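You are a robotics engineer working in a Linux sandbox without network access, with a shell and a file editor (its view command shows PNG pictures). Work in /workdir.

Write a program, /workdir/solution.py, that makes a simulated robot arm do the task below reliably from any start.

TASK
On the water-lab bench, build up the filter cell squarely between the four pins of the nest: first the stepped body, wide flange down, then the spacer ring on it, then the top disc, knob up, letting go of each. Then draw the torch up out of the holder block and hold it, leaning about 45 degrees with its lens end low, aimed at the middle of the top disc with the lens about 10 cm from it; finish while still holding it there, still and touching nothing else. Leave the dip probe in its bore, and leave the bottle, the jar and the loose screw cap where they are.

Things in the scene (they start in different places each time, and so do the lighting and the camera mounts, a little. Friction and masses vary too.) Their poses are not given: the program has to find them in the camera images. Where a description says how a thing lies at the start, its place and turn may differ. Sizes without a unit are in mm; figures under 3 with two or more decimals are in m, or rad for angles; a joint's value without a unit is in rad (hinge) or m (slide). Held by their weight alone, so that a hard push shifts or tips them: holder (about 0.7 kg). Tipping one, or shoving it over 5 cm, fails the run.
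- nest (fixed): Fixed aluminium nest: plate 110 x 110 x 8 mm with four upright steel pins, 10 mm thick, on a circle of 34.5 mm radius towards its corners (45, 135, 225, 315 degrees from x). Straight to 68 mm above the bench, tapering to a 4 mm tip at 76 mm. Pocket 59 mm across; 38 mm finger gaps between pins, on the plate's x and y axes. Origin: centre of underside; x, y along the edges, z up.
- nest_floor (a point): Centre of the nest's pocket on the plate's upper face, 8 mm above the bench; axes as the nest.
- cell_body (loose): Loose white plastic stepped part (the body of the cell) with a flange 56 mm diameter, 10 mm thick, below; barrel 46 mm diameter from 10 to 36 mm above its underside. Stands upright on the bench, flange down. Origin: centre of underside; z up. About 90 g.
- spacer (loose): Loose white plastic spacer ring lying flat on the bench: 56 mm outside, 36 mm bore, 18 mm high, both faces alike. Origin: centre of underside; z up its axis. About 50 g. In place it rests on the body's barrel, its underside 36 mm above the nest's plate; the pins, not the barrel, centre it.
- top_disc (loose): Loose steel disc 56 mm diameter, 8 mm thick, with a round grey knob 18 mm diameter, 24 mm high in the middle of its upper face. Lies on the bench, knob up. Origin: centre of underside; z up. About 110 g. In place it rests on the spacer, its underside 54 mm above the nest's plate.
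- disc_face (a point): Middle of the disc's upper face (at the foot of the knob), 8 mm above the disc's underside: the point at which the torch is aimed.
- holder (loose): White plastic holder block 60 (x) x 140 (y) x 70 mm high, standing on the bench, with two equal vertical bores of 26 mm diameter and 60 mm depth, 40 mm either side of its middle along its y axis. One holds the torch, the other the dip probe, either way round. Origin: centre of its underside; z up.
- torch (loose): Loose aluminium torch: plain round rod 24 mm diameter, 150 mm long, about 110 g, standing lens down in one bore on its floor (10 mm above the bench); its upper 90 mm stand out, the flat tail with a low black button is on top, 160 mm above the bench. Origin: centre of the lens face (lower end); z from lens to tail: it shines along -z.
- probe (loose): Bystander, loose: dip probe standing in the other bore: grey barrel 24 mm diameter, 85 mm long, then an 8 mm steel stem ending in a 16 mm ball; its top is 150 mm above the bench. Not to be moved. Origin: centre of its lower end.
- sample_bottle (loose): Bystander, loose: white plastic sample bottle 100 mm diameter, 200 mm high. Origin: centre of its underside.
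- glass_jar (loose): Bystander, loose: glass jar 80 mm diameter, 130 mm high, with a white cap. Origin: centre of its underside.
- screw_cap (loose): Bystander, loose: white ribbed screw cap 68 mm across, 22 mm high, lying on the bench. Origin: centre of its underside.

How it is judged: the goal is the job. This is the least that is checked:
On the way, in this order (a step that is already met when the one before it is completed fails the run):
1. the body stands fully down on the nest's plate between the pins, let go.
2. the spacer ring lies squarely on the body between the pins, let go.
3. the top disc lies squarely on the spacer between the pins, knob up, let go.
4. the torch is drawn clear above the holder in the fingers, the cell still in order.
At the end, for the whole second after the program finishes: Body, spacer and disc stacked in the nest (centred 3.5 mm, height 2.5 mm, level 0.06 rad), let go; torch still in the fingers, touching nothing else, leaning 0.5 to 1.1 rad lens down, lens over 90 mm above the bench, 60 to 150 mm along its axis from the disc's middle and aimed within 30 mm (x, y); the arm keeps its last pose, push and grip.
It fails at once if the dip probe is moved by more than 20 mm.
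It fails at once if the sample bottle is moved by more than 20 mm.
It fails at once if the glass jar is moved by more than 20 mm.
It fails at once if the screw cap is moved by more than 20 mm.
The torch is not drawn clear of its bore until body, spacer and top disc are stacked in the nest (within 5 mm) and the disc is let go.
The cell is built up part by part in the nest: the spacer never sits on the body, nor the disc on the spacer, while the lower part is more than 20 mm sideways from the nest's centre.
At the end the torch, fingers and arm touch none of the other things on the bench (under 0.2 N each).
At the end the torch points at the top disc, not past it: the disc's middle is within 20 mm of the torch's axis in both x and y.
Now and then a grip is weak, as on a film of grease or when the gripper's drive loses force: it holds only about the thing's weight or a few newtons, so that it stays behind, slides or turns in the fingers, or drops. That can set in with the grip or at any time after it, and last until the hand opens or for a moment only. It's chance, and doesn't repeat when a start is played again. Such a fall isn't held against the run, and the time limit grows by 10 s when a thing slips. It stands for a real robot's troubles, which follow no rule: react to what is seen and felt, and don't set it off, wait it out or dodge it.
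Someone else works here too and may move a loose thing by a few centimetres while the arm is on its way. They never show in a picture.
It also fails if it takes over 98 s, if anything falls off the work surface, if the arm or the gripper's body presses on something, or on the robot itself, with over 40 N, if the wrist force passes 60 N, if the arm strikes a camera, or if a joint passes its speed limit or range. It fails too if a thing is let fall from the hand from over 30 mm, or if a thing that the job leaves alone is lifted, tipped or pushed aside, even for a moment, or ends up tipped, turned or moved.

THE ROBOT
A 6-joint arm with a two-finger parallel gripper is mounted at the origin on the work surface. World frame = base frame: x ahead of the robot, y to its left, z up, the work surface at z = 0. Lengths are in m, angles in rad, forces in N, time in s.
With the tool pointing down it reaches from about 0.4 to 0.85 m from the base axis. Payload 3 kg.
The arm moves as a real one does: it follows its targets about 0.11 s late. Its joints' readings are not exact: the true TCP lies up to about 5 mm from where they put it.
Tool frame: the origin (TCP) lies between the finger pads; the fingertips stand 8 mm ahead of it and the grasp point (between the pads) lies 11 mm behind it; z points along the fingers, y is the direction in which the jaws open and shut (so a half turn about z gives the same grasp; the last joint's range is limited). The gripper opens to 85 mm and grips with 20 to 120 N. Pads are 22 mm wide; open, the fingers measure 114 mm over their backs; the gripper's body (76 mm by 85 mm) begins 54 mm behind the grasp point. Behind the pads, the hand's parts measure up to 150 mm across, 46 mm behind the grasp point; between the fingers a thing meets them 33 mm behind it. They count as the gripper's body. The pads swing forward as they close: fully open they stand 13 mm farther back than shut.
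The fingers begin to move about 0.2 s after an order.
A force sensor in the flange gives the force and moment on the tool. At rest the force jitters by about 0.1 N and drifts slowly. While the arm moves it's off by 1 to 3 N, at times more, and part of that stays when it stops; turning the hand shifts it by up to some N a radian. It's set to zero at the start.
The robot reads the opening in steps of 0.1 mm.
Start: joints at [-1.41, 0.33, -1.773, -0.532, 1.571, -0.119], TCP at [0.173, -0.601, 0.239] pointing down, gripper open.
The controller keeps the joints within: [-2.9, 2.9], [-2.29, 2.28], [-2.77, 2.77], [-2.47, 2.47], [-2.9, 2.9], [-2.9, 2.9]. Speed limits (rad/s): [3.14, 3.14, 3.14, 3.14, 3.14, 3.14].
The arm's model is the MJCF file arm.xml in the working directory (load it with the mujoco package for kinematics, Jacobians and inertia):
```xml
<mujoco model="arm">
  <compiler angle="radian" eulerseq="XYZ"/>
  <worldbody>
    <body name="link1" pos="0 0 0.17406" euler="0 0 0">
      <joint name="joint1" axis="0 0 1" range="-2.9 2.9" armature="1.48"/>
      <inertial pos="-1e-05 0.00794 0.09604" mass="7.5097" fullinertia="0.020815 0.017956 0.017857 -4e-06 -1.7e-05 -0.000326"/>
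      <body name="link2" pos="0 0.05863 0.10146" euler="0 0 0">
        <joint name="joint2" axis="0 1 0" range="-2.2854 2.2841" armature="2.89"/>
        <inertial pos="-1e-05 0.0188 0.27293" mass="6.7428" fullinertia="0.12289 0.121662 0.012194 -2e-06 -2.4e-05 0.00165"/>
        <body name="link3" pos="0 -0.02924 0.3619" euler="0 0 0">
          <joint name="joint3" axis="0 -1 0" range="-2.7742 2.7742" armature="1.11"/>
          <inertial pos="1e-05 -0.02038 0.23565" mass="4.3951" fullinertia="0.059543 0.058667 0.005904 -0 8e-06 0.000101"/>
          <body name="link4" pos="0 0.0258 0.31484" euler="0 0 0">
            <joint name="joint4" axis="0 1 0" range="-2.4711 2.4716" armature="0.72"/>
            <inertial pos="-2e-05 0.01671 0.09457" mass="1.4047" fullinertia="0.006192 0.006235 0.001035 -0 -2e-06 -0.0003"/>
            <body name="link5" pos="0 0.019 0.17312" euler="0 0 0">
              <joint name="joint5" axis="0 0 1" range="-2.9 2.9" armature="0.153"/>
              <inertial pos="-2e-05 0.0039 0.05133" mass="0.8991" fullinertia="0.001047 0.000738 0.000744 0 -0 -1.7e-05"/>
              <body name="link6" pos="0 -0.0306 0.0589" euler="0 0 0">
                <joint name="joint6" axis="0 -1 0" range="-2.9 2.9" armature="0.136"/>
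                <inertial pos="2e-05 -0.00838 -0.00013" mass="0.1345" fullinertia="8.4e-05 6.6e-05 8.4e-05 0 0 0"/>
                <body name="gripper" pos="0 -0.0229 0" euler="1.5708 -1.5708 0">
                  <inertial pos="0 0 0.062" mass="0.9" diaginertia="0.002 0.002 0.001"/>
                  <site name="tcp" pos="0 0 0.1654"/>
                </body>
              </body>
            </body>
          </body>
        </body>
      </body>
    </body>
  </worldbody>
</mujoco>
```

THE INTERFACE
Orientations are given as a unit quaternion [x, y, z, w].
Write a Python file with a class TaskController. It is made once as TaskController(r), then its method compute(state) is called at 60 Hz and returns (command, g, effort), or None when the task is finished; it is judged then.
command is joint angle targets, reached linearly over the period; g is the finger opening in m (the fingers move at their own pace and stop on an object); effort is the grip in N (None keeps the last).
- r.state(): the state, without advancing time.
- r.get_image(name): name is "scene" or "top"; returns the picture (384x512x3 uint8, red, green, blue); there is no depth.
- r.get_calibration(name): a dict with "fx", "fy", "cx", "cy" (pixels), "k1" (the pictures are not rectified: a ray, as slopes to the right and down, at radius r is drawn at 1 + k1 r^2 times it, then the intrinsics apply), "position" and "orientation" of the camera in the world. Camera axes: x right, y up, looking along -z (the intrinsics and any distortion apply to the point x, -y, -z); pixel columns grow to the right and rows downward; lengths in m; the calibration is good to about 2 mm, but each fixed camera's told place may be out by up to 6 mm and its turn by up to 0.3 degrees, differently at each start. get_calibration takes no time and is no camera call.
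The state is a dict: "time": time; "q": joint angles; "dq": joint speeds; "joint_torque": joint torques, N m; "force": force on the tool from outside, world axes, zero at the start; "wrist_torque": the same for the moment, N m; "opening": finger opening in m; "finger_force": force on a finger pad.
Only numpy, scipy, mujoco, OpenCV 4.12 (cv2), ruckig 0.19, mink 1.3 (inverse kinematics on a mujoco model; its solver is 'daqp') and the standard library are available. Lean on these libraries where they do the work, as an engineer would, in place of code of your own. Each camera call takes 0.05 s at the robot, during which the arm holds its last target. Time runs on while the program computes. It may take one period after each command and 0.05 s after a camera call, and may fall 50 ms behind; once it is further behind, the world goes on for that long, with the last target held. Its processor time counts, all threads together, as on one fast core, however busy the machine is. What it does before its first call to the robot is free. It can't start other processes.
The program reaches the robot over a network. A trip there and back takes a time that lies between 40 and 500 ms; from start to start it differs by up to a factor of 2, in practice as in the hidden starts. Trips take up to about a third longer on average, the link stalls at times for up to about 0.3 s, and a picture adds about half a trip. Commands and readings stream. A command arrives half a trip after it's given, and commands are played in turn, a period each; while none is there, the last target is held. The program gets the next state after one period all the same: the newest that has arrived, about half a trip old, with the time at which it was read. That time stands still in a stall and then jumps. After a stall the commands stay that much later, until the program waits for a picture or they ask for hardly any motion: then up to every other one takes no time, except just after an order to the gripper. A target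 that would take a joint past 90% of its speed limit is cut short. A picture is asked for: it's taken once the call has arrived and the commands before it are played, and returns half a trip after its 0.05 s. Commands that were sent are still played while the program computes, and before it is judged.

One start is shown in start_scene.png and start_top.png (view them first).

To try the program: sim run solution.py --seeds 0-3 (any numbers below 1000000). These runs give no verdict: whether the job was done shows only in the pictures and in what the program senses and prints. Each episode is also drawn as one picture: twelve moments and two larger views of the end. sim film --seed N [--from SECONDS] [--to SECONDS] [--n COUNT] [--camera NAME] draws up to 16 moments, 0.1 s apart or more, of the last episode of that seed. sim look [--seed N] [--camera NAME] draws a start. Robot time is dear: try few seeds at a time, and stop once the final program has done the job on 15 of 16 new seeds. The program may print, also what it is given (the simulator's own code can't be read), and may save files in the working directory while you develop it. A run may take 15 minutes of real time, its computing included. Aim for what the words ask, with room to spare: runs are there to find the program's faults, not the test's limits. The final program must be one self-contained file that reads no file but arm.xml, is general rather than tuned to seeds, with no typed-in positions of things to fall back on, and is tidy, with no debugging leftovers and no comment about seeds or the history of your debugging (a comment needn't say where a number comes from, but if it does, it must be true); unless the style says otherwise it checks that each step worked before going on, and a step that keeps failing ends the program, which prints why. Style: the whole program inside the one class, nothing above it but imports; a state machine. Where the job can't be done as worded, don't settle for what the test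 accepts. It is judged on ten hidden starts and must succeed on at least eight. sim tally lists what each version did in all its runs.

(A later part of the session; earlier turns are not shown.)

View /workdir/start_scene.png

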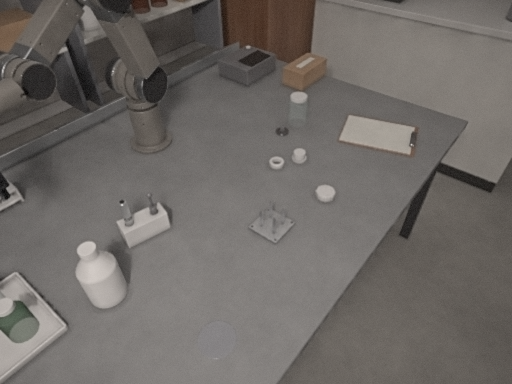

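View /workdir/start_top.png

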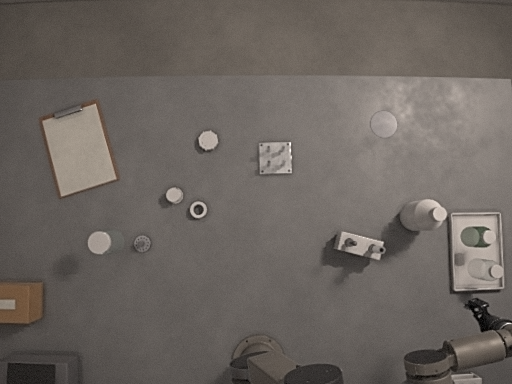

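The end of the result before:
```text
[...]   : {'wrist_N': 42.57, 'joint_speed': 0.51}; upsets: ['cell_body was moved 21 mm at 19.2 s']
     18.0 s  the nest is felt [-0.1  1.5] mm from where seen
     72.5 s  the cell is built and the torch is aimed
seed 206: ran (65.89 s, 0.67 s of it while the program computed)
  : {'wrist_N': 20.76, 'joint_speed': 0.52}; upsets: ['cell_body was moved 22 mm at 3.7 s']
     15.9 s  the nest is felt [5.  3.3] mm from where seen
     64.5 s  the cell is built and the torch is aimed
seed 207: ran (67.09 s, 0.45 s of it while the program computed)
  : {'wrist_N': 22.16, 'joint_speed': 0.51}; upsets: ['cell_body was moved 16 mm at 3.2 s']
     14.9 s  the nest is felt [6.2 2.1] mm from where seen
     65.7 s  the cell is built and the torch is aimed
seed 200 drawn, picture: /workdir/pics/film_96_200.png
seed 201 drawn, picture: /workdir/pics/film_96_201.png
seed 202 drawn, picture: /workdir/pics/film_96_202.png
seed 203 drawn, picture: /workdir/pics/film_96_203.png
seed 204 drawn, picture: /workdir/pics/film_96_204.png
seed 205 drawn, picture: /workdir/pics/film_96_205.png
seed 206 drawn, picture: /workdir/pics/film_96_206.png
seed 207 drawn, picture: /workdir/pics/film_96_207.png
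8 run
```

```bash
cd /workdir; sim run solution.py --seeds 208-215 | tee dev/f2.txt | grep -v -e printed: -e "is let go" -e "set down [+-]0\.[0-5]" | sed 's/peaks (.*limit)//'
```

```bash
cd /workdir; cat solution.py
```

```text
seed 208: ran (75.43 s, 0.42 s of it while the program computed)
  : {'wrist_N': 22.16, 'joint_speed': 0.51}
     16.7 s  the nest is felt [2.2 4.7] mm from where seen
     66.4 s  the torch is not firmly held; trying again
     74.0 s  the cell is built and the torch is aimed
seed 209: ran (63.32 s, 0.42 s of it while the program computed)
  : {'wrist_N': 40.17, 'joint_speed': 0.51}
     12.4 s  the nest is felt [-2.2 11.5] mm from where seen
     61.9 s  the cell is built and the torch is aimed
seed 210: ran (68.43 s, 0.47 s of it while the program computed)
  : {'wrist_N': 20.35, 'joint_speed': 0.51}; upsets: ['cell_body was moved 23 mm at 14.7 s']
     12.6 s  the nest is felt [ 0.2 13.5] mm from where seen
     15.2 s  the body seems to have been moved; trying again
     31.3 s  cannot see the body in the nest; trying again
     32.7 s  the body was felt to seat and is nowhere else
     55.7 s  the disc is set down +4.9 mm from the expected height
     67.0 s  the cell is built and the torch is aimed
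seed 211: ran (64.43 s, 0.32 s of it while the program computed)
  : {'wrist_N': 19.19, 'joint_speed': 0.51}; upsets: ['cell_body was moved 22 mm at 8.8 s']
     13.4 s  the nest is felt [5.9 7.4] mm from where seen
     63.1 s  the cell is built and the torch is aimed
seed 212: ran (65.45 s, 0.47 s of it while the program computed)
  : {'wrist_N': 25.46, 'joint_speed': 0.51}
     14.1 s  the nest is felt [2.9 5.5] mm from where seen
     64.1 s  the cell is built and the torch is aimed
seed 213: ran (67.47 s, 0.47 s of it while the program computed)
  : {'wrist_N': 23.38, 'joint_speed': 0.51}
     16.2 s  the nest is felt [ 4.4 -0.1] mm from where seen
     66.1 s  the cell is built and the torch is aimed
seed 214: ran (69.03 s, 0.39 s of it while the program computed)
  : {'wrist_N': 25.43, 'joint_speed': 0.51}; upsets: ['cell_body was moved 24 mm at 3.5 s']
     14.3 s  the nest is felt [3.4 6.3] mm from where seen
     21.0 s  the body is not firmly held; trying again
     67.7 s  the cell is built and the torch is aimed
seed 215: ran (74.38 s, 0.39 s of it while the program computed)
  : {'wrist_N': 26.04, 'joint_speed': 0.51}; upsets: ['cell_body was moved 25 mm at 19.3 s']
     18.1 s  the nest is felt [2.9 1.5] mm from where seen
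     24.6 s  the body is not firmly held; trying again
     73.0 s  the cell is built and the torch is aimed
seed 208 drawn, picture: /workdir/pics/film_104_208.png
seed 209 drawn, picture: /workdir/pics/film_104_209.png
seed 210 drawn, picture: /workdir/pics/film_104_210.png
seed 211 drawn, picture: /workdir/pics/film_104_211.png
seed 212 drawn, picture: /workdir/pics/film_104_212.png
seed 213 drawn, picture: /workdir/pics/film_104_213.png
seed 214 drawn, picture: /workdir/pics/film_104_214.png
seed 215 drawn, picture: /workdir/pics/film_104_215.png
8 run
```

```text
import collections
import types

import cv2
import mink
import mujoco
import numpy as np
import ruckig
from scipy.spatial.transform import Rotation


class TaskController:
    """Stacks the filter cell in the nest, then aims the torch at its top disc.

    A state machine: each state is a generator that yields once per control period and
    returns the name of the next state.

        survey -> touch_nest -> look
        each part:  look -> approach -> grip -> carry -> insert -> release -> look
        the torch:  look -> approach -> grip -> draw -> aim -> done
        mishaps:    dropped -> look;  insert -> put_back -> look;  look -> search -> look

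    A hand pose is [x, y, z, yaw, tilt] of the TCP; tilt 0 points straight down, and the hand
    tilts in the plane of its jaws. Places (x, y, yaw) are kept as the top camera sees them;
    `shift`, felt at the nest's pins, takes them to the arm's own frame.
    """

    DT = 1 / 60
    JOBS = ("body", "spacer", "disc", "torch")
    TRIES = 7                               # mishaps per job before giving up
    BENCH = ((0.56, 0.0), (0.32, 0.64))     # middle and half sizes of the area that is searched

    PLATE = 0.008
    PIN_XY = 0.0244         # a pin's offset along each of the nest's axes
    PIN_SPAN = 0.0588       # over two neighbouring pins
    PIN_TOP = 0.076
    PIN_TAPER = 0.008
    DISC_FACE = 0.070       # above the bench, in the finished cell
    TORCH_FOOT = 0.010      # the lens above the bench, in the holder
    AIM_RANGE = 0.102
    AIM_TILT = np.pi / 4

    TIP = 0.008             # shut fingertips ahead of the TCP
    SENSOR = 0.188          # force sensor behind the TCP
    OPEN = 0.085
    LIGHT = 20.0            # finger force for feeling
    EFFORT = 30.0           # and for gripping
    MARGIN = 0.025          # kept above things that are passed over

    # width: where it is gripped; gap: opening on the way in; tcp: TCP height for the grip;
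    # slide: how far it can slide in the fingers; trial: first lift, from which it can be set
    # straight back; seat: height of its underside in the finished cell.
    GRIPS = {
        "body": types.SimpleNamespace(
            width=0.046, gap=0.076, tcp=0.026, slide=0.018, trial=0.008, seat=0.008),
        "spacer": types.SimpleNamespace(
            width=0.056, gap=0.080, tcp=0.0095, slide=0.014, trial=0.008, seat=0.044),
        "disc": types.SimpleNamespace(
            width=0.018, gap=0.050, tcp=0.0225, slide=0.019, trial=0.008, seat=0.062),
        "torch": types.SimpleNamespace(
            width=0.024, gap=0.054, tcp=0.132, slide=0.036, trial=0.028, seat=None),
    }

    # Upright cylinders around each thing: (offset along its y axis, radius, top).
    BULK = {
        "nest": [(0, 0.075, 0.008), (0, 0.040, 0.076)],
        "holder": [(-0.04, 0.042, 0.070), (0.04, 0.042, 0.070)],
        "torch": [(0, 0.013, 0.162)],
        "probe": [(0, 0.013, 0.150)],
        "body": [(0, 0.028, 0.036)],
        "spacer": [(0, 0.028, 0.018)],
        "disc": [(0, 0.028, 0.008), (0, 0.009, 0.032)],
        "cap": [(0, 0.034, 0.022)],
        "jar": [(0, 0.040, 0.130)],
        "bottle": [(0, 0.050, 0.165), (0, 0.026, 0.200)],
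    }

    def __init__(self, r):
        cv2.setNumThreads(1)
        self.r = r
        self.model = mujoco.MjModel.from_xml_path("arm.xml")
        self.data = mujoco.MjData(self.model)
        self.config = mink.Configuration(self.model)
        self.task = mink.FrameTask("tcp", "site", position_cost=1.0, orientation_cost=0.3)
        self.limits = [mink.ConfigurationLimit(self.model, min_distance_from_limits=0.02)]
        self.profiler = ruckig.Ruckig(1)
        self.shapes = self.make_shapes()

        self.state = self.tcp = None            # as read
        self.pose = self.q = None               # as commanded
        self.gap = self.OPEN
        self.wrenches = collections.deque(maxlen=36)
        self.zero = np.zeros(6)

        self.places = {}
        self.shift = np.zeros(2)
        self.stacked = []
        self.hang = self.TIP        # how far the hand or its load reaches below the TCP
        self.grip_yaw = None        # the hand's yaw at the last grip
        self.last_held = None       # the TCP when the fingers last felt something
        self.side_view = None       # the side camera's picture from the last look
        self.doubted = False        # that camera has reported the thing as moved
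        self.unchecked = False      # the last part has not yet been seen in the nest
        self.felt_seat = False      # it was felt to stand at the right height
        self.tries = collections.Counter()
        self.enter("survey")

    # ------------------------------------------------------------------ state machine

    def compute(self, state):
        self.state = state
        self.wrenches.append(np.r_[state["force"], state["wrist_torque"]])
        site = self.kinematics(state["q"]).site("tcp")
        self.tcp = site.xpos.copy()
        if state["finger_force"] > 0.2:
            self.last_held = self.tcp
        if self.q is None:
            self.q = np.array(state["q"])
            self.pose = np.r_[self.tcp, np.arctan2(site.xmat[3], site.xmat[0]), 0.0]
        while self.activity:
            try:
                next(self.activity)
            except StopIteration as end:
                self.enter(end.value)
            else:
                self.q = self.solve(self.pose, self.q, 2)
                return self.q, self.gap, self.LIGHT if self.phase == "touch_nest" else self.EFFORT
        return None

    def enter(self, phase):
        self.phase = phase
        self.activity = None if phase in ("done", "failed") else getattr(self, phase)()

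    @property
    def job(self):
        return self.JOBS[len(self.stacked)]

    def report(self, text):
        print(f"{self.state['time']:5.1f} s  {text}")

    def retry(self, problem, phase):
        """Names the state in which to try again, unless this job keeps going wrong."""
        self.tries[self.job] += 1
        if self.tries[self.job] >= self.TRIES:
            self.report(f"giving up: {problem}")
            return "failed"
        self.report(f"{problem}; trying again")
        return phase

    def placed(self, how):
        self.report(f"the {self.job} {how}")
        del self.places[self.job]
        self.stacked.append(self.job)
        return "look"

    # ------------------------------------------------------------------ states

    def survey(self):
        """Finds everything on the bench while the arm is still out of the picture."""
        yield
        view, side = self.picture("top"), self.picture("scene")
        self.places = {}
        for name in ("nest", "holder", "spacer", "cap", "jar", "bottle", "body", "disc"):
            place = self.find(view, name, *self.BENCH, side if name == "bottle" else None)
            if place is None:
                return self.retry(f"cannot see the {name}", "survey")
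            self.places[name] = place
        if not self.find_torch(view):
            return self.retry("cannot see the torch", "survey")
        return "touch_nest"

    def touch_nest(self):
        """Feels where the nest is for the arm by closing lightly on two pairs of its pins."""
        nest = self.places["nest"]
        first = min(self.turns_of(nest[2], np.pi / 2, nest),
                    key=lambda yaw: abs(yaw - self.bearing(nest)))
        steps = []
        for yaw in (first, first + np.pi / 2) * 2:
            along, across = self.axes(yaw)
            xy = self.spot("nest") + self.PIN_XY * along
            above = np.r_[xy, self.PIN_TOP + 0.014, yaw, 0]
            if steps:
                yield from self.move([self.at_height(above[2]), above])
            else:
                yield from self.travel(above)
            yield from self.settle(0.004)
            self.tare()
            if (yield from self.move([self.at_height(self.PIN_TOP - 0.021)], 0.05, self.bumped)):
                contact = yield from self.contact_point()
                self.shift += 0.006 * np.sign(contact @ across) * across
                yield from self.rise(self.PIN_TOP + 0.03)
                return self.retry("a finger has landed on a pin", "touch_nest")
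            middle = yield from self.pinch(across)
            steps.append(np.inf if middle is None else (middle - xy) @ across)
            if middle is not None:
                self.shift += steps[-1] * across
            # A pinch counts if the pads were squarely on the pins, which the next one shows.
            if len(steps) > 1 and np.isfinite(steps[-2]) and abs(steps[-1]) < 0.009:
                self.report(f"the nest is felt {np.round(self.shift * 1000, 1)} mm from where seen")
                return "look"
        return self.retry("cannot feel the nest's pins", "touch_nest")

    def look(self):
        """From beside it, checks the part put down last and finds the next thing afresh."""
        name = self.job
        self.gap, self.hang = self.GRIPS[name].gap, self.TIP
        yield from self.travel(self.viewpoint(name))
        yield from self.settle(0.03)
        view, self.side_view = self.picture("top"), self.picture("scene")
        if self.unchecked and not self.seen_in_nest(view, self.stacked[-1]):
            self.places[self.stacked.pop()] = self.places["nest"].copy()
            return self.retry(f"cannot see the {self.job} in the nest", "search")
        self.unchecked = self.felt_seat = False
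        before = self.spot(name)
        by_nest = name != "torch" and np.linalg.norm(before - self.spot("nest")) < 0.08
        if by_nest and self.seen_in_nest(view, name):
            return self.placed("has fallen into its place")
        if not self.update(view, 0.08):
            return self.retry(f"the {name} is not where it was", "search")
        if self.doubted and np.linalg.norm(self.spot(name) - before) < 0.004:
            self.side_view = None   # it was a false alarm: do not ask that camera again
        self.doubted = False
        return "approach"

    def search(self):
        """Swings the arm aside, one way and then the other, to look over the whole bench."""
        name, self.unchecked = self.job, False
        for angle in (1.2, -1.2):
            yield from self.travel([*0.45 * self.axes(angle)[0], 0.25, angle + 1.0, 0])
            yield from self.settle(0.03)
            view = self.picture("top")
            if name != "torch" and self.seen_in_nest(view, name):
                return self.placed("is in the nest after all")
            if self.update(view, None):
                return "look"
            if self.felt_seat:
                return self.placed("was felt to seat and is nowhere else")
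        self.report(f"giving up: the {name} is nowhere to be seen the right way up")
        return "failed"

    def approach(self):
        """Brings the open fingers around the thing, after a last check from the side."""
        name, grip = self.job, self.GRIPS[self.job]
        xy, top = self.spot(name), self.BULK[name][-1][2]
        poses = [[*xy, self.floor() + grip.tcp, yaw, 0] for yaw in self.turns_of(0, np.pi / 18, xy)]
        # Places are least sure across the line from the nest, so let the jaws centre that way.
        down = self.roomiest(poses, grip.gap, name, self.bearing(xy - self.spot("nest")))
        yield from self.travel(np.r_[xy, top + 0.075, down[3:]])
        yield from self.settle(0.01)
        if self.side_view and self.has_moved(name):
            self.doubted = True
            return self.retry(f"the {name} seems to have been moved", "look")
        self.tare()
        if (yield from self.move([down], 0.14, self.bumped)):
            yield from self.rise(top + 0.075)
            return self.retry(f"a finger has landed on something by the {name}", "look")
        return "grip"

    def grip(self):
        """Closes and lifts a little; what is not firmly held is set back and gripped anew."""
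        name, grip, start = self.job, self.GRIPS[self.job], self.pose.copy()
        yield from self.settle(0.001)
        self.gap = 0.0
        yield from self.wait(1.2, lambda: not self.slack())
        yield from self.wait(0.1)
        self.hang = self.tcp[2] - (self.TORCH_FOOT if name == "torch" else self.floor())
        self.grip_yaw = start[3]
        if self.holding():
            if not (yield from self.move([self.at_height(start[2] + grip.trial)], 0.04, self.slack)):
                yield from self.wait(0.25, self.slack)
                if self.holding() and not self.slack():
                    return "draw" if name == "torch" else "carry"
            yield from self.settle(0.002)
            self.tare()
            yield from self.lower(start[2], 0.010, 3)
        if self.holding():
            yield from self.open_to(grip.width + 0.016)
            yield from self.move([start], 0.05)
            return self.retry(f"the {name} is not firmly held", "grip")
        yield from self.open_to(grip.gap)
        yield from self.rise(self.BULK[name][-1][2] + 0.03, 0.1)
        return self.retry(f"the {name} is not in the fingers", "look")

    def carry(self):
        xy, grip = self.spot("nest"), self.GRIPS[self.job]
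        poses = [[*xy, grip.seat + self.hang, yaw, 0]
                 for yaw in self.turns_of(self.places["nest"][2], np.pi / 2, xy)]
        above = self.roomiest(poses, grip.width + 0.014, "nest", np.pi / 2)
        above[2] = self.PIN_TOP + self.hang + 0.012
        if (yield from self.travel(above, 0.35, self.lost)):
            return "dropped"
        yield from self.settle(0.0015)
        return "insert"

    def insert(self):
        """Lowers the part between the pins, giving way sideways, until it is felt to stand."""
        name, grip = self.job, self.GRIPS[self.job]
        tips, seat = self.PIN_TOP + self.hang, grip.seat + self.hang
        # Slowly over the pins' tapers, and wherever a part that has slid may meet its seat.
        stages = ((tips + 0.001, 0.012, 4), (tips - self.PIN_TAPER, 0.007, 4),
                  (seat + grip.slide, 0.030, 5), (seat + 0.001, 0.010, 4), (seat - 0.003, 0.003, 2.5))
        self.tare()
        for _ in range(3):
            for z, speed, limit in stages:
                stopped = z < self.pose[2] and (yield from self.lower(z, speed, limit))
                if stopped:
                    break
            if self.lost():
                return "dropped"
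            short, depth = self.tcp[2] - seat, tips - self.tcp[2]
            self.felt_seat = stopped and short < 0.002
            # Not stopped: a weak grip has let the fingers slide down over the seated part.
            # Stopped early between the pins: it had slid down in them. The next look checks.
            if not stopped or short < grip.slide + 0.004 and depth > 0.003:
                self.report(f"the {name} is set down {short * 1000:+.1f} mm from the expected height")
                return "release"
            if depth > self.PIN_TAPER + 0.002:
                break
< truncated lines 319-589 >
...otation(pose).T
        beside = np.linalg.norm(centres[:, None, :2] - things[:, :2], axis=2) - things[:, 2]
        above = centres[:, None, 2] - things[:, 3]
        return (np.hypot(beside.clip(0), above.clip(0)) - balls[:, 3:]).min()

    def roomiest(self, poses, gap, without, liked):
        """The pose that leaves the hand room; then, near the liked yaw; then, with least turn."""
        def merit(pose):
            return (min(self.room(pose, gap, without), 0.03) - 0.008 * np.sin(pose[3] - liked) ** 2
                    - 0.002 * abs(pose[3] - self.pose[3]))

        return max(np.array(poses, float), key=merit)

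    def hides(self, pose, sights):
        """Whether the arm at this pose blocks any of the lines of sight (camera, point)."""
        data = self.kinematics(self.solve(pose, self.q, 5))
        joints = np.vstack([data.xpos[2:], data.site("tcp").xpos])
        balls = np.linspace(joints[:-1], joints[1:], 8)
        radii = np.array([0.10, 0.09, 0.06, 0.05, 0.05, 0.06])
        for camera, point in sights:
            ray = (point - camera) / np.linalg.norm(point - camera)
            if (np.linalg.norm(np.cross(balls - camera, ray), axis=2) < radii + 0.04).any():
                return True
        return False

    def viewpoint(self, name):
        """A hand pose near the thing that hides neither it nor the nest from the cameras."""
        top, side = (self.r.get_calibration(camera)["position"] for camera in ("top", "scene"))
        sights = [(top, np.r_[self.spot("nest"), 0.05])]
        for thing in (name, "holder") if name == "torch" else (name,):
            point = np.r_[self.spot(thing), self.BULK[thing][0][2]]
            sights += [(top, point), (side, point)]
        target, poses = np.r_[self.spot(name), 0.1], []
        for radius in np.linalg.norm(target[:2]) + np.array([-0.2, -0.1, 0.0]):
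            for angle in self.bearing(target) + np.arange(-1.0, 1.01, 0.1):
                xy = np.clip(radius, 0.43, 0.7) * self.axes(angle)[0]
                z = max(self.top_between(xy, target) + self.TIP + self.MARGIN, 0.14)
                poses.append(np.r_[xy, z, np.clip(self.pose[3], angle - 2.2, angle + 2.2), 0])
        poses.sort(key=lambda pose: np.linalg.norm(pose[:3] - self.pose[:3])
                   + 2 * np.linalg.norm(pose[:3] - target))
        return next((pose for pose in poses if not self.hides(pose, sights)), poses[-1])

    def aiming_pose(self):
        """A pose that aims the torch from one side, with room and with the elbow half bent."""
        face = np.r_[self.spot("nest"), self.DISC_FACE]
        poses = []
        for heading in self.bearing(face) + np.outer((1, -1), np.radians(range(60, 136, 15))).ravel():
            for sense in (1, -1):
                yaw = (heading - sense * np.pi / 2 + np.pi) % (2 * np.pi) - np.pi
                pose = np.r_[face, yaw, sense * self.AIM_TILT]
                pose[:3] -= (self.AIM_RANGE + self.hang) * self.rotation(pose)[:, 2]
                if abs(yaw - self.bearing(pose)) < 2.2:
                    poses.append(pose)

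        def cost(pose):
            q = self.solve(pose, self.solve((pose + self.pose) / 2, self.q, 3), 6)
            miss = np.linalg.norm(self.kinematics(q).site("tcp").xpos - pose[:3])
            cramp = max(0.05 - self.room(pose, self.GRIPS["torch"].width, "torch"), 0)
            return abs(q[2] + 1.6) + 0.2 * np.abs(q - self.q).sum() + 1000 * miss + 50 * cramp

        return min(poses, key=cost)

    # ------------------------------------------------------------------ vision

    def make_shapes(self):
        """What each thing looks like from above, and the least score at which it is believed.

        A shape is a list of layers (height, points, kind, marks). For a "step", the marks are
        the directions in which an edge gets brighter; for an "edge", the same, but either side
        may be the brighter one; for a "dot", 1 where it is dark and -1 where it is bright.
        """
        def circle(count):
            angles = np.arange(count) * 2 * np.pi / count
            return np.c_[np.cos(angles), np.sin(angles)]

        def rim(z, radius, bright_inside=1, kind="step"):
            return z, radius * circle(24), kind, -bright_inside * circle(24)

        def dots(z, points, dark):
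            return z, points, "dot", np.array(dark)[:, None]

        def oblong(z, half):
            points, marks = [], []
            for axis in (0, 1):
                for side in (-1, 1):
                    for t in np.linspace(-0.85, 0.85, round(half[1 - axis] / 0.009)):
                        points.append(np.roll([side, t], axis) * half)
                        marks.append(np.roll([-side, 0], axis))
            return z, np.array(points), "step", np.array(marks)

        def shape(layers, least, period=0.0, turns=1, step=0.002):
            yaws = np.arange(turns) * period / turns
            return types.SimpleNamespace(layers=layers, least=least, yaws=yaws, step=step)

        screws = 0.046 * np.array([[1, 1], [1, -1], [-1, 1], [-1, -1]])
        bottle = [rim(z, radius, kind="edge") for z, radius in ((0.2, 0.022), (0.126, 0.05), (0, 0.05))]
        # The held torch runs along x from the TCP; seen aslant, its lens end looks rounded.
        length = self.GRIPS["torch"].tcp - self.TORCH_FOOT
        sides = np.array([(x, y) for x in np.linspace(0.02, length, 24) for y in (-0.012, 0.012)])
        end = circle(24)[np.arange(-4, 5)]
        rod = [(0, sides, "edge", np.sign(sides) * [0, 1])] * 2
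        rod.append((0, [length, 0] + 0.012 * end, "edge", end))
        return {
            "nest": shape([dots(0.008, screws, [1] * 4), oblong(0.008, (0.0545, 0.0545))],
                          0.65, np.pi / 2, 18, 0.003),
            "holder": shape([oblong(0.07, (0.03, 0.07))], 0.62, np.pi, 45, 0.003),
            "torch": shape([rim(0.161, 0.006, -1)], 0.35),
            "held torch": shape(rod, 0.45),
            "body": shape([rim(0.036, 0.023)], 0.68),
            "spacer": shape([rim(0.018, 0.0277), rim(0.018, 0.0175, -1)], 0.7),
            "disc": shape([dots(0.008, 0.02 * circle(24), [1, -1] * 12)], 0.5, np.pi / 6, 6),
            "cap": shape([rim(0.022, 0.0327)], 0.5),
            "jar": shape([rim(0.13, 0.0345)], 0.5),
            "bottle": shape(bottle, 0.55),
        }

    def picture(self, camera):
        """A view: the grey picture and its camera."""
        grey = self.r.get_image(camera).astype(np.float32).mean(axis=2)
        return grey, self.r.get_calibration(camera)

    @staticmethod
    def plan_view(view, centre, z, cells, step):
        """The picture redrawn on a level grid at height z; rows run along x."""
        grey, cal = view
        grid = np.meshgrid(*(c + step * np.arange(-n, n + 1) for c, n in zip(centre, cells)),
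                           indexing="ij")
        points = np.stack([*grid, np.full_like(grid[0], z)], axis=-1)
        p = (points - cal["position"]) @ Rotation.from_quat(cal["orientation"]).as_matrix()
        x, y = p[..., 0] / -p[..., 2], p[..., 1] / p[..., 2]
        k = 1 + cal["k1"] * (x * x + y * y)
        pixels = np.stack([cal["fx"] * x * k + cal["cx"], cal["fy"] * y * k + cal["cy"]], axis=-1)
        return cv2.remap(grey, pixels.astype(np.float32), None, cv2.INTER_CUBIC,
                         borderMode=cv2.BORDER_REPLICATE)

    @staticmethod
    def features(plan, step, knee):
        """Maps of edge directions and dark dots, levelled off above a contrast of `knee`."""
        fine, wide, level = (cv2.GaussianBlur(plan, (0, 0), size / step)
                             for size in (0.0012, 0.0035, 0.006))
        gx, gy = (g * (0.003 / step) / (level + 10) for g in np.gradient(fine))
        dot = 2 * (wide - fine) / (level + 10)
        size = np.sqrt(gx * gx + gy * gy + knee * knee)
        faint = gx * gx + gy * gy + knee * knee / 8
        return {"step": (gx / size, gy / size),
                "edge": ((gx * gx - gy * gy) / faint, 2 * gx * gy / faint),
                "dot": (dot / np.sqrt(dot * dot + knee * knee),)}

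    def match(self, view, name, centre, reach, step, yaws, knee=0.08, lift=0.0, count=1):
        """The best places for a shape within reach of the centre, with their scores."""
        layers = self.shapes[name].layers
        cells = np.round(np.broadcast_to(reach, 2) / step).astype(int)
        pad = int(max(np.linalg.norm(layer[1], axis=1).max() for layer in layers) / step) + 3
        rows, columns = 2 * cells + 1
        maps = {z: self.features(self.plan_view(view, centre, z + lift, cells + pad, step), step, knee)
                for z in {layer[0] for layer in layers}}
        scores = np.zeros((len(yaws), rows, columns), np.float32)
        for score, yaw in zip(scores, yaws):
            for z, points, kind, marks in layers:
                offsets = np.round(points @ self.axes(yaw) / step).astype(int) + pad
                if kind != "dot":
                    x, y = (marks @ self.axes(yaw)).T
                    marks = np.c_[x, y] if kind == "step" else np.c_[x * x - y * y, 2 * x * y]
                for (i, j), weights in zip(offsets, (marks / len(points) / len(layers)).tolist()):
                    for weight, feature in zip(weights, maps[z][kind]):
                        score += weight * feature[i:i + rows, j:j + columns]
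        best, found = scores.max(axis=0), []
        for _ in range(count):
            i, j = np.unravel_index(best.argmax(), best.shape)
            xy = centre + step * (np.array([i, j]) - cells)
            found.append((np.r_[xy, yaws[scores[:, i, j].argmax()]], float(best[i, j])))
            cv2.circle(best, (int(j), int(i)), round(0.02 / step), -1, -1)
        return found

    def covered(self, view, name, place):
        """Whether this place shows, in the picture, as part of another known thing."""
        camera = view[1]["position"]
        ray = np.r_[place[:2], self.shapes[name].layers[0][0]] - camera
        for other, at in self.places.items():
            if other == name or name == "holder" and other in ("torch", "probe"):
                continue
            # Of the nest only the pins count: a part may have fallen onto its plate.
            for y, radius, top in self.BULK[other][1:] if other == "nest" else self.BULK[other]:
                sight = camera + np.outer((np.linspace(0, top, 6) - camera[2]) / ray[2], ray)
                middle = at[:2] + y * self.axes(at[2])[1]
                if np.linalg.norm(sight[:, :2] - middle, axis=1).min() < radius:
                    return True
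        return False

    def find(self, view, name, centre, reach, second_view=None):
        """A thing's place or None: a coarse search, a closer one, then a fine fit."""
        shape, found = self.shapes[name], []
        nudges = np.linspace(-0.06, 0.06, 7) if len(shape.yaws) > 1 else np.zeros(1)
        for place, _ in self.match(view, name, centre, reach, shape.step, shape.yaws, count=8):
            if len(found) < 3 and not self.covered(view, name, place):
                place, score = self.match(view, name, place[:2], 0.003, 0.001, place[2] + nudges)[0]
                if second_view:
                    score += self.match(second_view, name, place[:2], 0.016, 0.002, place[2:])[0][1]
                found.append((score, place))
        score, place = max(found, key=lambda entry: entry[0], default=(0.0, None))
        if score < shape.least:
            return None
        return self.match(view, name, place[:2], 0.002, 0.0005, place[2] + nudges / 2, 0.4)[0][0]

    def find_torch(self, view, side=None):
        """Tells the torch from the probe by its black button; `side` points to its bore, if known."""
        holder = self.places["holder"]
        bores = [y * self.axes(holder[2])[1] for y in (-0.04, 0.04)]
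        found = [self.match(view, "torch", holder[:2] + bore, 0.006, 0.0005, [0.0], 0.6)[0]
                 for bore in bores if side is None or bore @ side > 0]
        place, score = max(found, key=lambda entry: entry[1])
        if score < self.shapes["torch"].least:
            return False
        self.places.update(torch=place, probe=2 * holder - place)
        return True

    def update(self, view, reach):
        """Looks again for the things still to be picked up; True if the next one is seen.

        They are sought within reach of where they were or, with no reach, anywhere.
        """
        side, seen = self.spot("torch") - self.spot("holder"), []
        for name in ("holder",) if self.job == "torch" else self.JOBS[len(self.stacked):-1]:
            area = (self.places[name][:2], reach) if reach else self.BENCH
            place = self.find(view, name, *area)
            if place is not None:
                self.places[name] = place
                seen.append(name)
        return self.job in seen or "holder" in seen and self.find_torch(view, side)

    def seen_in_nest(self, view, name):
        shape = self.shapes[name]
        _, score = self.match(view, name, self.places["nest"][:2], 0.003, 0.001, shape.yaws,
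                              lift=self.GRIPS[name].seat)[0]
        return score > 0.72 * shape.least

    def has_moved(self, name):
        """Whether the side camera now shows the thing elsewhere than at the last look."""
        thing = "holder" if name == "torch" else name

        def detail(view, cells):
            plan = self.plan_view(view, self.spot(thing), self.BULK[thing][0][2], (cells, cells), 0.002)
            plan = np.log(plan.clip(0) + 10)
            return cv2.GaussianBlur(plan, (0, 0), 1.2) - cv2.GaussianBlur(plan, (0, 0), 6)

        half = 36 if name == "torch" else 18
        before = detail(self.side_view, half + 10)[10:-10, 10:-10]
        now = detail(self.picture("scene"), half + 25)
        alike = cv2.matchTemplate(now, before, cv2.TM_CCOEFF_NORMED)
        return np.linalg.norm(np.array(cv2.minMaxLoc(alike)[3]) - 25) > 2.5

    def torch_error(self, view):
        """How far the torch has slid out and points beside the disc, if it has clearly shifted."""
        grey, cal = view
        sideways, _, ahead = self.rotation(self.pose).T
        # In this frame the torch lies level, along x, and can be matched like anything else.
        frame = Rotation.from_matrix(np.c_[ahead, sideways, np.cross(ahead, sideways)]).inv()
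        position = frame.apply(cal["position"] + np.r_[self.shift, 0] - self.tcp)
        orientation = (frame * Rotation.from_quat(cal["orientation"])).as_quat()
        view = grey, dict(cal, position=position, orientation=orientation)
        turns = np.arange(-0.24, 0.241, 0.02)
        _, as_gripped = self.match(view, "held torch", (0.0, 0.0), 0.005, 0.001, turns[11:14])[0]
        place, score = self.match(view, "held torch", (0.015, 0.0), (0.02, 0.005), 0.001, turns)[0]
        if score < max(self.shapes["held torch"].least, as_gripped + 0.12):
            return 0.0, 0.0
        return place[0], place[1] + (self.hang + self.AIM_RANGE) * np.tan(place[2])
```

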